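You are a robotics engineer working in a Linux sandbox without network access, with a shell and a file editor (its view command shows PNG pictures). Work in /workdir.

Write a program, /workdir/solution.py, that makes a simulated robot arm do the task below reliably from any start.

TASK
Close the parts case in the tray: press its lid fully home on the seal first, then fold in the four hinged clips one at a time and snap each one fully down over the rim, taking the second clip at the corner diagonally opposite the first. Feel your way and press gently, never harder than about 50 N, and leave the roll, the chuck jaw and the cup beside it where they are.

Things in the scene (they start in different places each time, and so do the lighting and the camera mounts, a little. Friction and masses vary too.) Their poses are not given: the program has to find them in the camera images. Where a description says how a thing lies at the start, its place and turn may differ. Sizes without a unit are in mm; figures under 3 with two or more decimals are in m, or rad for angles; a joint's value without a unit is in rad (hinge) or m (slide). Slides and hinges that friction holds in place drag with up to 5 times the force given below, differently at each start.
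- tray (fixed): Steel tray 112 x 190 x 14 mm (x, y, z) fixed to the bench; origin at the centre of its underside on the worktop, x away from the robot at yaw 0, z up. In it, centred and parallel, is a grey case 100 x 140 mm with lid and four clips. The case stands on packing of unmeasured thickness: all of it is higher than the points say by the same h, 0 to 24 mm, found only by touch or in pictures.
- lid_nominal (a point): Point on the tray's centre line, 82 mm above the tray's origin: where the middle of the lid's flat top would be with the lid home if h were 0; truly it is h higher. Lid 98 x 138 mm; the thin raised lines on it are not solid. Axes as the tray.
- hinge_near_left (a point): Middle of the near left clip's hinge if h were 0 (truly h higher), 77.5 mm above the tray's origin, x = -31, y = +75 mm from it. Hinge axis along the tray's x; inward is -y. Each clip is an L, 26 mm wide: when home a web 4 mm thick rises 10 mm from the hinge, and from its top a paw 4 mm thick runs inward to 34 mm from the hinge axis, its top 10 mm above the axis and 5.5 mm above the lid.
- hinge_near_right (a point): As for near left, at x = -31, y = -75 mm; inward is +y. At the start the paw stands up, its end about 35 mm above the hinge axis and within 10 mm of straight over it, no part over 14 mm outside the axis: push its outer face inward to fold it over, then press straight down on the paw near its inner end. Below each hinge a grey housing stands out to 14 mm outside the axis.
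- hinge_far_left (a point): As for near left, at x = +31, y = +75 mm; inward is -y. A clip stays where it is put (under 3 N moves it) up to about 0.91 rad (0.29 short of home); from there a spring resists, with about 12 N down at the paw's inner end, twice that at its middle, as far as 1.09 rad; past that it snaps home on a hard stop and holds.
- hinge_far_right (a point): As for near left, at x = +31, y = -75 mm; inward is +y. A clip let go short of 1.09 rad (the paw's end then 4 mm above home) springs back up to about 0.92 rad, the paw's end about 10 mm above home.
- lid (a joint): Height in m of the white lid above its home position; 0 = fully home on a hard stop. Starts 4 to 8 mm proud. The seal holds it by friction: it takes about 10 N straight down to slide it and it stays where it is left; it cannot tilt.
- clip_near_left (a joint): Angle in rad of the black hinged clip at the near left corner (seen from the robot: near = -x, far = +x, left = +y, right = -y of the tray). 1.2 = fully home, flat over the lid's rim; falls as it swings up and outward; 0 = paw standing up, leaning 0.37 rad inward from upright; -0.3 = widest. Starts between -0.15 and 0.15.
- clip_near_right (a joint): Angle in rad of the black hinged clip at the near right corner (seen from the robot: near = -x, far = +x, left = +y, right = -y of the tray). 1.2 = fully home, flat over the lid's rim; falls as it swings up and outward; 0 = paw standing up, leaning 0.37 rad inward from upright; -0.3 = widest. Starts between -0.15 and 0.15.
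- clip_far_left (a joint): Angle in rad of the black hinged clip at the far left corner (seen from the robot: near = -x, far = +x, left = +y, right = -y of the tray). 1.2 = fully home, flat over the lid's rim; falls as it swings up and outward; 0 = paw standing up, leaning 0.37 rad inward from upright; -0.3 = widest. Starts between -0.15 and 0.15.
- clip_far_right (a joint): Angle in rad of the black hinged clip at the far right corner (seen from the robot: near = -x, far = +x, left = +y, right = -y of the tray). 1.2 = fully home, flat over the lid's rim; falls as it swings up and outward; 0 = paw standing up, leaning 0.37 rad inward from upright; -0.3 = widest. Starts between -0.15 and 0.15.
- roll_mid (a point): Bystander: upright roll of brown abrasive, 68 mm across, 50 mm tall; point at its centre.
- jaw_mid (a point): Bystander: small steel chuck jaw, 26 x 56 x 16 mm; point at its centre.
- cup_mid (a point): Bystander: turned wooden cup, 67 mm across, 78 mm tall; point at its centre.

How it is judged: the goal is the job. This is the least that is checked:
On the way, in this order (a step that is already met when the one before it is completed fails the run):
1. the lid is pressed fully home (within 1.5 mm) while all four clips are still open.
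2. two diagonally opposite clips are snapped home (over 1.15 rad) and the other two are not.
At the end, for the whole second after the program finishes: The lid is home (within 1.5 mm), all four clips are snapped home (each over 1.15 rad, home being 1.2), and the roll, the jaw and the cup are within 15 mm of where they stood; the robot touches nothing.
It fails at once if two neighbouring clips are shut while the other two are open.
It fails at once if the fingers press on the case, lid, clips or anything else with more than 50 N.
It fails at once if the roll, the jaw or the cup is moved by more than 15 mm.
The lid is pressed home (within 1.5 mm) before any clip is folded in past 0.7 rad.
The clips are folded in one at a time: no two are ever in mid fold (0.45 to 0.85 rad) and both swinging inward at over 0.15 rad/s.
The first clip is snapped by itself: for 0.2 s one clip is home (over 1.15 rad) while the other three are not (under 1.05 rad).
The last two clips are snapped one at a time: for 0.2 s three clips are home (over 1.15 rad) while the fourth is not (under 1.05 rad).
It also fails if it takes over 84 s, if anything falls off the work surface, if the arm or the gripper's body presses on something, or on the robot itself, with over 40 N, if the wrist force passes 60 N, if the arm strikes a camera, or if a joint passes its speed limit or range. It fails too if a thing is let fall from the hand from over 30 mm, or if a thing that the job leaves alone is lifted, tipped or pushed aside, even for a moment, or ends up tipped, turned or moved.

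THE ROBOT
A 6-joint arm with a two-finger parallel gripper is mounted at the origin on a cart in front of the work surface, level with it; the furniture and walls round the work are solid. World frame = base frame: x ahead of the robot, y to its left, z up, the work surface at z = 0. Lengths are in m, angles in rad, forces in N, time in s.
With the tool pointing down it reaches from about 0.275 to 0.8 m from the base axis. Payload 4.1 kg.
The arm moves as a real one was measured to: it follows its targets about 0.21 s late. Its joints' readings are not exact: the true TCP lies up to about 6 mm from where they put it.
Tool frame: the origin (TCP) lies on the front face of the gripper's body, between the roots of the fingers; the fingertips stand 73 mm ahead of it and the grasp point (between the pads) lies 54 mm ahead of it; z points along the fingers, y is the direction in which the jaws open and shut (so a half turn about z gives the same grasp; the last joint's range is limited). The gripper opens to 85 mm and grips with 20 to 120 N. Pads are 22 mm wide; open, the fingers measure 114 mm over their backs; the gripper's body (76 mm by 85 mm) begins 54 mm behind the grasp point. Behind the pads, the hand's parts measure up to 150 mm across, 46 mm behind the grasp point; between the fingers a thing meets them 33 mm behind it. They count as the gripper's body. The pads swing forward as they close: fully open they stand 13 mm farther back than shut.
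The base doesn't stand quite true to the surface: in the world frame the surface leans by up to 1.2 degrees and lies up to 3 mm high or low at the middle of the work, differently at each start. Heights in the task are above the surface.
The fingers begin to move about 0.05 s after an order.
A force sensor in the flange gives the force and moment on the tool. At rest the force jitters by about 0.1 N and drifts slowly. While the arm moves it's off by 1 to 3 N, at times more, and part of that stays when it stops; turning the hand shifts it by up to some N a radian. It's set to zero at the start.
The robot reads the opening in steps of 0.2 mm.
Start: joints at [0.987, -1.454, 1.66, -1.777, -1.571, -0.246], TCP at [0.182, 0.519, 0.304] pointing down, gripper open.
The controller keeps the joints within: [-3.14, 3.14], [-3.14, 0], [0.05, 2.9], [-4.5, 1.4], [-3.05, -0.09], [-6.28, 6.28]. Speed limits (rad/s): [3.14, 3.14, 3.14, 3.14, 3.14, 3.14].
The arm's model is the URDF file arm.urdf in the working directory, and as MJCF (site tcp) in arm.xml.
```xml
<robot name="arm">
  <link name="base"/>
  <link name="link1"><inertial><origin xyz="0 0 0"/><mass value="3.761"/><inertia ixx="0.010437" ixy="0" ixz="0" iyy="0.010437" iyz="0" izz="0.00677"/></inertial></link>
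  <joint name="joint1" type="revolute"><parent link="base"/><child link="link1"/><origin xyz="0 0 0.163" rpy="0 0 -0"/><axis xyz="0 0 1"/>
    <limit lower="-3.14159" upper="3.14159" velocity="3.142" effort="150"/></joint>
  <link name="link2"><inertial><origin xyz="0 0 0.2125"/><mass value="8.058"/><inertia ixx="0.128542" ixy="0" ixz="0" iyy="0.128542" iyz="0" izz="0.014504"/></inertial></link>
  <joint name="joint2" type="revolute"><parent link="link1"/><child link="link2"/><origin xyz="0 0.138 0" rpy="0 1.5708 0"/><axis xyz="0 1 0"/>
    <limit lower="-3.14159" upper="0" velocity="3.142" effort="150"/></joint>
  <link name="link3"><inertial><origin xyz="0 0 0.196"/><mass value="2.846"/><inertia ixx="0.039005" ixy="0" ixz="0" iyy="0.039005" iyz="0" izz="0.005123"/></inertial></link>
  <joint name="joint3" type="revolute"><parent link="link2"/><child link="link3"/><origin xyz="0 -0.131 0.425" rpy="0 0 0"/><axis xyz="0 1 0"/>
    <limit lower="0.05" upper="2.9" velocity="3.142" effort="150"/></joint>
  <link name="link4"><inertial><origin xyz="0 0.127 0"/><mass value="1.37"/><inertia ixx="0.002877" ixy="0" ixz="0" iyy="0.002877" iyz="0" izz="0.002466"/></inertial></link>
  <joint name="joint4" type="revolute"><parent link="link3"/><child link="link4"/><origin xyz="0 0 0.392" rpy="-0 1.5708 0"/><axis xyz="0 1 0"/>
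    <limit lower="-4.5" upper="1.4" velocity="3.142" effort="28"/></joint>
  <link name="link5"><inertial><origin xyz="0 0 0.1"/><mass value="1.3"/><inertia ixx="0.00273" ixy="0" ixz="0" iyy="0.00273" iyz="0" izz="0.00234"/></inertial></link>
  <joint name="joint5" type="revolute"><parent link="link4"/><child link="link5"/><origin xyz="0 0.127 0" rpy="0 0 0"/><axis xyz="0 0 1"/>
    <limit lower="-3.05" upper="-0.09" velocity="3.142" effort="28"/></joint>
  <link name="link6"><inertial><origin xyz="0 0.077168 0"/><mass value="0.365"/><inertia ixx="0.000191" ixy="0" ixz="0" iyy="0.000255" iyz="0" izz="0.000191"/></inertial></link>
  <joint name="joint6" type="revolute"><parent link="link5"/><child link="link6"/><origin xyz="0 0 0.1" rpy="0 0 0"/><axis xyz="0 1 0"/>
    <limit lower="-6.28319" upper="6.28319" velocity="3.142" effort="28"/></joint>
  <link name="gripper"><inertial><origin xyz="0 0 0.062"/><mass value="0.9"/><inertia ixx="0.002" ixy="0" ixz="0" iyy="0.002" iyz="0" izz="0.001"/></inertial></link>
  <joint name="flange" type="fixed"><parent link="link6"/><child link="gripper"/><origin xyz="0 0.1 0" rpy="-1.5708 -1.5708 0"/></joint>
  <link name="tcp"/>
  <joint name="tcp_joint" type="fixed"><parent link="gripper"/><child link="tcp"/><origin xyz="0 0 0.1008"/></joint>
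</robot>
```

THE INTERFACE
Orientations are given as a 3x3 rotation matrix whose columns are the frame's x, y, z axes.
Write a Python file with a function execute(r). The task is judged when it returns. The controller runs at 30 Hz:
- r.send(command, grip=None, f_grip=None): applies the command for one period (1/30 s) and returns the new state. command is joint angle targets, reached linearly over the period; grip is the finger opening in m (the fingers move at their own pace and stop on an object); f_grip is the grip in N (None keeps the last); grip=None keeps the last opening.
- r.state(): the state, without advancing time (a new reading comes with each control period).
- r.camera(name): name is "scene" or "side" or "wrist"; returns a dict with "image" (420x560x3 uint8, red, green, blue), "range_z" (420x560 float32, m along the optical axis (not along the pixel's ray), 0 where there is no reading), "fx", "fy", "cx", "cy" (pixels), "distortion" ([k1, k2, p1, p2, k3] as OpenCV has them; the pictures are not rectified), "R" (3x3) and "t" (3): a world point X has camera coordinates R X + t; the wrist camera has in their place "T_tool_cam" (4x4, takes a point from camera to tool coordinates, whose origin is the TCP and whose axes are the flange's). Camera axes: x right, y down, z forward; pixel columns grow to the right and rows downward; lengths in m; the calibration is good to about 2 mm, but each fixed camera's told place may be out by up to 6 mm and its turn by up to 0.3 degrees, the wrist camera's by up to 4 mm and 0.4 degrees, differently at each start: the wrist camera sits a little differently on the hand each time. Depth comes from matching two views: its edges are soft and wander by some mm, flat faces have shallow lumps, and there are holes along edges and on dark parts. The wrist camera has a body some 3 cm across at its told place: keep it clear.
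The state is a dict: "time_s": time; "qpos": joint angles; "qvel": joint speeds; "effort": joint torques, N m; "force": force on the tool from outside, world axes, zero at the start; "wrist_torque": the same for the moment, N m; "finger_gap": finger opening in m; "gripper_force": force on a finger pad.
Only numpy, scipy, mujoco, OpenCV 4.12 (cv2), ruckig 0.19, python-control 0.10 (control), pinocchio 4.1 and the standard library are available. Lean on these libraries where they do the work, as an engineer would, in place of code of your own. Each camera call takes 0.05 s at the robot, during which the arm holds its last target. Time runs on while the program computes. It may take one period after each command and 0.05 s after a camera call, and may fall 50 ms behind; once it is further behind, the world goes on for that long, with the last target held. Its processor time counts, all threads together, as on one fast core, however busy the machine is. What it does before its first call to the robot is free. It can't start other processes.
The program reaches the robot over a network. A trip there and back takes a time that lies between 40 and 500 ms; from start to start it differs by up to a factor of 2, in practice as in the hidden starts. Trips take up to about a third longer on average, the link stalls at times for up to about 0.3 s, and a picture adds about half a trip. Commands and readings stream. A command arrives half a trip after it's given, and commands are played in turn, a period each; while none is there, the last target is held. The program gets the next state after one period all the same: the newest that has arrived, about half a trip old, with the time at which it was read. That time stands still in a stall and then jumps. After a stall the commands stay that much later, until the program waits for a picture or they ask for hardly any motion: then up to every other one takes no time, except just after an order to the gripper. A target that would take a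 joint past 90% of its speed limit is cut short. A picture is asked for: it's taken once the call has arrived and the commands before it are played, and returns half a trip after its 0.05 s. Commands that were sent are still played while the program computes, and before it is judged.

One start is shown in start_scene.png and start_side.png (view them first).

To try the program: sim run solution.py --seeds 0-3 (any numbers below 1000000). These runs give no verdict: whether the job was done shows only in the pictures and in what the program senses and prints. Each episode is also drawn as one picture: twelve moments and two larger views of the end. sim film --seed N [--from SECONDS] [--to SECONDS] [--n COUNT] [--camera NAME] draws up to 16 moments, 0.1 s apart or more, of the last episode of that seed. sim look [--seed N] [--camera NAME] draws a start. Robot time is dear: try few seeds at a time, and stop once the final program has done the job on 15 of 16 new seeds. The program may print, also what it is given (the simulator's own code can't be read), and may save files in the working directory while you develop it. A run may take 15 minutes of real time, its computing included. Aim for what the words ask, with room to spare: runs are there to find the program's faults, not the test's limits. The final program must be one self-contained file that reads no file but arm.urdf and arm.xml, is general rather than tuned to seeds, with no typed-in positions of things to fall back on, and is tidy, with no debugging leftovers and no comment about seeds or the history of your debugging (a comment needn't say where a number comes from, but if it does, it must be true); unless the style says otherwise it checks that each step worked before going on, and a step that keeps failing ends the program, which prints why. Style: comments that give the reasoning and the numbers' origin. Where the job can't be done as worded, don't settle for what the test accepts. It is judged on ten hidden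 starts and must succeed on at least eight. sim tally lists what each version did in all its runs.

View /workdir/start_scene.png

View /workdir/start_side.png

```bash
cd /workdir; ls -la; cat arm.xml; sim --help; nproc
```

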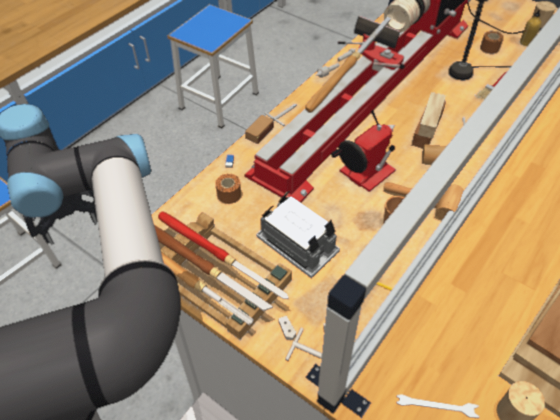

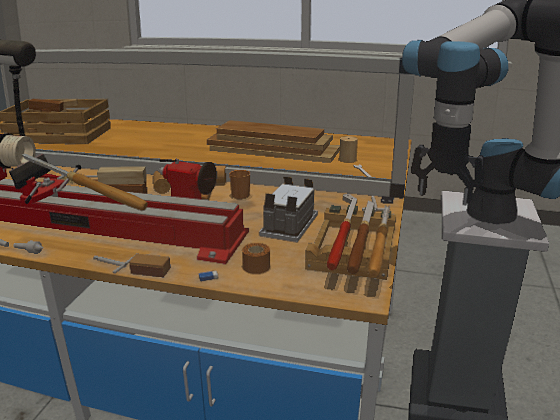

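```text
total 716
drwxr-xr-x  3 agent agent   4096 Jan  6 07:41 .
drwxr-xr-x 23 root  root    4096 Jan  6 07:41 ..
-rw-r--r--  1 agent agent   2853 Jan  1  1970 arm.urdf
-rw-r--r--  1 agent agent   1908 Jan  1  1970 arm.xml
drwxr-xr-x  2 agent agent   4096 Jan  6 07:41 pics
-rw-r--r--  1 agent agent 350083 Jan  1  1970 start_scene.png
-rw-r--r--  1 agent agent 359162 Jan  1  1970 start_side.png
<mujoco model="arm">
  <compiler angle="radian" eulerseq="XYZ"/>
  <worldbody>
    <body name="link1" pos="0 0 0.163" euler="0 0 -0">
      <joint name="joint1" axis="0 0 1" range="-3.14159 3.14159" armature="2.92"/>
      <inertial pos="0 0 0" mass="3.761" fullinertia="0.010437 0.010437 0.00677 0 0 0"/>
      <body name="link2" pos="0 0.138 0" euler="0 1.5708 0">
        <joint name="joint2" axis="0 1 0" range="-3.14159 0" armature="2.92"/>
        <inertial pos="0 0 0.2125" mass="8.058" fullinertia="0.128542 0.128542 0.014504 0 0 0"/>
        <body name="link3" pos="0 -0.131 0.425" euler="0 0 0">
          <joint name="joint3" axis="0 1 0" range="0.05 2.9" armature="2.59"/>
          <inertial pos="0 0 0.196" mass="2.846" fullinertia="0.039005 0.039005 0.005123 0 0 0"/>
          <body name="link4" pos="0 0 0.392" euler="-0 1.5708 0">
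            <joint name="joint4" axis="0 1 0" range="-4.5 1.4" armature="0.302"/>
            <inertial pos="0 0.127 0" mass="1.37" fullinertia="0.002877 0.002877 0.002466 0 0 0"/>
            <body name="link5" pos="0 0.127 0" euler="0 0 0">
              <joint name="joint5" axis="0 0 1" range="-3.05 -0.09" armature="0.297"/>
              <inertial pos="0 0 0.1" mass="1.3" fullinertia="0.00273 0.00273 0.00234 0 0 0"/>
              <body name="link6" pos="0 0 0.1" euler="0 0 0">
                <joint name="joint6" axis="0 1 0" range="-6.28319 6.28319" armature="0.292"/>
                <inertial pos="0 0.077168 0" mass="0.365" fullinertia="0.000191 0.000255 0.000191 0 0 0"/>
                <body name="gripper" pos="0 0.1 0" euler="-1.5708 -1.5708 0">
                  <inertial pos="0 0 0.062" mass="0.9" diaginertia="0.002 0.002 0.001"/>
                  <site name="tcp" pos="0 0 0.1008"/>
                </body>
              </body>
            </body>
          </body>
        </body>
      </body>
    </body>
  </worldbody>
</mujoco>usage: sim [-h] {run,look,film,tally} ...

positional arguments:
  {run,look,film,tally}

options:
  -h, --help            show this help message and exit
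4
```

```bash
cd /workdir; sim run --help; sim look --help; sim film --help; mkdir -p dev
cat > dev/grab.py <<'E'
import pickle, numpy as np
def execute(r):
    s=r.state(); print(s)
    d={n:r.camera(n) for n in ("scene","side","wrist")}
    print(r.state()['time_s'])
    for n in d: print(n,{k:v for k,v in d[n].items() if k not in('image','range_z')})
    import time
    pickle.dump(d,open('/workdir/dev/g_%d.pkl'%time.time(),'wb'))
E
sim run dev/grab.py --seeds 0-3; ls dev pics
```

```text
usage: sim run [-h] [--seeds SEEDS] [--film] program

positional arguments:
  program

options:
  -h, --help     show this help message and exit
  --seeds SEEDS
  --film
usage: sim look [-h] [--seed SEED] [--camera CAMERA]

options:
  -h, --help       show this help message and exit
  --seed SEED
  --camera CAMERA
usage: sim film [-h] [--seed SEED] [--from START] [--to STOP] [--n N]
                [--camera CAMERA]

options:
  -h, --help       show this help message and exit
  --seed SEED
  --from START
  --to STOP
  --n N
  --camera CAMERA
seed 0: ran (1.92 s)
  peaks (forces smoothed over 0.04 s; joint_speed as a share of its limit): {'wrist_N': 0.03, 'joint_speed': 0.0}
  printed:
    {'time_s': 0.0, 'qpos': array([ 0.986892, -1.4535  ,  1.66002 , -1.777296, -1.5708  , -0.24612 ]), 'qvel': array([ 0.00117332, -0.00080269, -0.00266306, -0.0010444 , -0.00259086,
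           -0.00011292]), 'effort': array([-3.93026268e-02, -2.83156814e+01, -2.25793650e+01, -2.49660203e+00,
           -1.39070050e-02,  3.19778100e-03]), 'force': array([0., 0., 0.]), 'wrist_torque': array([-2.98966499e-05, -4.20655416e-04,  2.54458836e-04]), 'gripper_force': 0.0, 'finger_gap': 0.085462}
    0.5667
    scene {'fx': 558.6398076084132, 'fy': 558.6398076084132, 'cx': 277.6725944331504, 'cy': 198.5783211698614, 'distortion': array([0.04611971, 0.        , 0.        , 0.        , 0.        ]), 'R': array([[ 0.58190192, -0.81261932, -0.03224904],
           [-0.63451908, -0.42884916, -0.64301938],
           [ 0.5087    ,  0.39463684, -0.76517062]]), 't': array([-0.11981571,  0.54865888,  1.07365689])}
    side {'fx': 544.7157219486236, 'fy': 544.7157219486236, 'cx': 277.72010054625673, 'cy': 207.23628587002796, 'distortion': array([-0.16673888,  0.        ,  0.        ,  0.        ,  0.        ]), 'R': array([[-0.96725995, -0.25332025, -0.01539608],
           [-0.0872951 ,  0.38905814, -0.91706779],
           [ 0.23830181, -0.88569894, -0.39843398]]), 't': array([0.6521689 , 0.026227  , 1.61406567])}
    wrist {'fx': 459.03905569202885, 'fy': 459.03905569202885, 'cx': 266.70225649353324, 'cy': 209.7573829960898, 'distortion': array([0.03554961, 0.        , 0.        , 0.        , 0.        ]), 'T_tool_cam': array([[-9.27237557e-04, -9.46324694e-01, -3.23216203e-01,
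             8.29506941e-02],
           [ 9.99999406e-01, -1.06291071e-03,  2.43247853e-04,
             1.10844361e-02],
           [-5.73741414e-04, -3.23215785e-01,  9.46325117e-01,
            -6.90972374e-02],
           [ 0.00000000e+00,  0.00000000e+00,  0.00000000e+00,
             1.00000000e+00]])}
seed 1: ran (1.92 s)
  peaks (forces smoothed over 0.04 s; joint_speed as a share of its limit): {'wrist_N': 0.02, 'joint_speed': 0.0}
  printed:
    {'time_s': 0.0, 'qpos': array([ 0.986904, -1.4535  ,  1.659996, -1.777308, -1.5708  , -0.246096]), 'qvel': array([-0.00053003,  0.0003818 , -0.0016482 , -0.0009211 ,  0.00323084,
            0.00234119]), 'effort': array([-5.38589687e-01, -2.75835045e+01, -2.26896719e+01, -2.52709847e+00,
           -1.61253292e-02,  7.43717493e-03]), 'force': array([0., 0., 0.]), 'wrist_torque': array([0.00487564, 0.00325024, 0.00183719]), 'gripper_force': 0.0, 'finger_gap': 0.085462}
    0.575
    scene {'fx': 558.6398076084132, 'fy': 558.6398076084132, 'cx': 277.6725944331504, 'cy': 198.5783211698614, 'distortion': array([0.04611971, 0.        , 0.        , 0.        , 0.        ]), 'R': array([[ 0.59494689, -0.80366786, -0.01249705],
           [-0.6248335 , -0.45266566, -0.6361422 ],
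           [ 0.50559006,  0.3862794 , -0.77147062]]), 't': array([-0.1331932 ,  0.58359801,  1.06183869])}
    side {'fx': 544.7157219486236, 'fy': 544.7157219486236, 'cx': 277.72010054625673, 'cy': 207.23628587002796, 'distortion': array([-0.16673888,  0.        ,  0.        ,  0.        ,  0.        ]), 'R': array([[-0.97103601, -0.23874769,  0.00941287],
           [-0.10560575,  0.39351521, -0.91323228],
           [ 0.21432799, -0.88777549, -0.40733057]]), 't': array([0.64414474, 0.02803667, 1.63895578])}
    wrist {'fx': 459.03905569202885, 'fy': 459.03905569202885, 'cx': 266.70225649353324, 'cy': 209.7573829960898, 'distortion': array([0.03554961, 0.        , 0.        , 0.        , 0.        ]), 'T_tool_cam': array([[-9.27237557e-04, -9.46324694e-01, -3.23216203e-01,
             8.29512950e-02],
           [ 9.99999406e-01, -1.06291071e-03,  2.43247853e-04,
             1.10807537e-02],
           [-5.73741414e-04, -3.23215785e-01,  9.46325117e-01,
            -6.91000739e-02],
           [ 0.00000000e+00,  0.00000000e+00,  0.00000000e+00,
             1.00000000e+00]])}
seed 2: ran (1.96 s)
  peaks (forces smoothed over 0.04 s; joint_speed as a share of its limit): {'wrist_N': 0.02, 'joint_speed': 0.0}
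  printed:
    {'time_s': 0.0, 'qpos': array([ 0.986916, -1.4535  ,  1.660008, -1.777296, -1.570812, -0.246084]), 'qvel': array([-0.00106494, -0.00098984,  0.00151524,  0.00095823,  0.00119877,
           -0.0021474 ]), 'effort': array([ 8.14509749e-02, -2.85052431e+01, -2.25526144e+01, -2.48970988e+00,
           -1.03808563e-02, -5.72759189e-03]), 'force': array([0., 0., 0.]), 'wrist_torque': array([-7.48465362e-05,  7.08323313e-04,  5.34141972e-04]), 'gripper_force': 0.0, 'finger_gap': 0.085462}
    0.6083
    scene {'fx': 558.6398076084132, 'fy': 558.6398076084132, 'cx': 277.6725944331504, 'cy': 198.5783211698614, 'distortion': array([0.04611971, 0.        , 0.        , 0.        , 0.        ]), 'R': array([[ 0.59884267, -0.80082397, -0.00827229],
           [-0.6126323 , -0.45141446, -0.64877319],
           [ 0.51581889,  0.39358094, -0.76093687]]), 't': array([-0.1396648 ,  0.54504959,  1.07612186])}
    side {'fx': 544.7157219486236, 'fy': 544.7157219486236, 'cx': 277.72010054625673, 'cy': 207.23628587002796, 'distortion': array([-0.16673888,  0.        ,  0.        ,  0.        ,  0.        ]), 'R': array([[-0.96659775, -0.25451041, -0.03021977],
           [-0.07817665,  0.40506683, -0.91093868],
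           [ 0.2440844 , -0.8781488 , -0.41143346]]), 't': array([0.68325768, 0.01257748, 1.60981091])}
    wrist {'fx': 459.03905569202885, 'fy': 459.03905569202885, 'cx': 266.70225649353324, 'cy': 209.7573829960898, 'distortion': array([0.03554961, 0.        , 0.        , 0.        , 0.        ]), 'T_tool_cam': array([[-9.27237557e-04, -9.46324694e-01, -3.23216203e-01,
             8.29462971e-02],
           [ 9.99999406e-01, -1.06291071e-03,  2.43247853e-04,
             1.10773834e-02],
           [-5.73741414e-04, -3.23215785e-01,  9.46325117e-01,
            -6.91041986e-02],
           [ 0.00000000e+00,  0.00000000e+00,  0.00000000e+00,
             1.00000000e+00]])}
seed 3: ran (2.15 s)
  peaks (forces smoothed over 0.04 s; joint_speed as a share of its limit): {'wrist_N': 0.04, 'joint_speed': 0.0}
  printed:
    {'time_s': 0.0, 'qpos': array([ 0.986904, -1.4535  ,  1.659996, -1.777296, -1.570788, -0.246096]), 'qvel': array([-0.00114454,  0.00147785,  0.00025787,  0.00133716, -0.00024122,
           -0.00154483]), 'effort': array([ 6.19243434e-01, -2.86023938e+01, -2.25377543e+01, -2.47634845e+00,
            2.28374827e-02, -1.16785063e-03]), 'force': array([0., 0., 0.]), 'wrist_torque': array([-0.00383832,  0.00060119,  0.00292605]), 'gripper_force': 0.0, 'finger_gap': 0.085462}
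    0.775
    scene {'fx': 558.6398076084132, 'fy': 558.6398076084132, 'cx': 277.6725944331504, 'cy': 198.5783211698614, 'distortion': array([0.04611971, 0.        , 0.        , 0.        , 0.        ]), 'R': array([[ 0.62678248, -0.77874913,  0.02633487],
           [-0.57586933, -0.48573108, -0.65760157],
           [ 0.52489831,  0.3970077 , -0.75290547]]), 't': array([-0.14725257,  0.55199033,  1.06184024])}
    side {'fx': 544.7157219486236, 'fy': 544.7157219486236, 'cx': 277.72010054625673, 'cy': 207.23628587002796, 'distortion': array([-0.16673888,  0.        ,  0.        ,  0.        ,  0.        ]), 'R': array([[-0.95929225, -0.28236235,  0.00546614],
           [-0.11866334,  0.38542991, -0.91507529],
           [ 0.256276  , -0.87847327, -0.40324599]]), 't': array([0.66899005, 0.03223814, 1.6041133 ])}
    wrist {'fx': 459.03905569202885, 'fy': 459.03905569202885, 'cx': 266.70225649353324, 'cy': 209.7573829960898, 'distortion': array([0.03554961, 0.        , 0.        , 0.        , 0.        ]), 'T_tool_cam': array([[-9.27237557e-04, -9.46324694e-01, -3.23216203e-01,
             8.29500795e-02],
           [ 9.99999406e-01, -1.06291071e-03,  2.43247853e-04,
             1.10824705e-02],
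           [-5.73741414e-04, -3.23215785e-01,  9.46325117e-01,
            -6.90989997e-02],
           [ 0.00000000e+00,  0.00000000e+00,  0.00000000e+00,
             1.00000000e+00]])}
4 run
dev:
g_1799221384.pkl
grab.py

pics:
```

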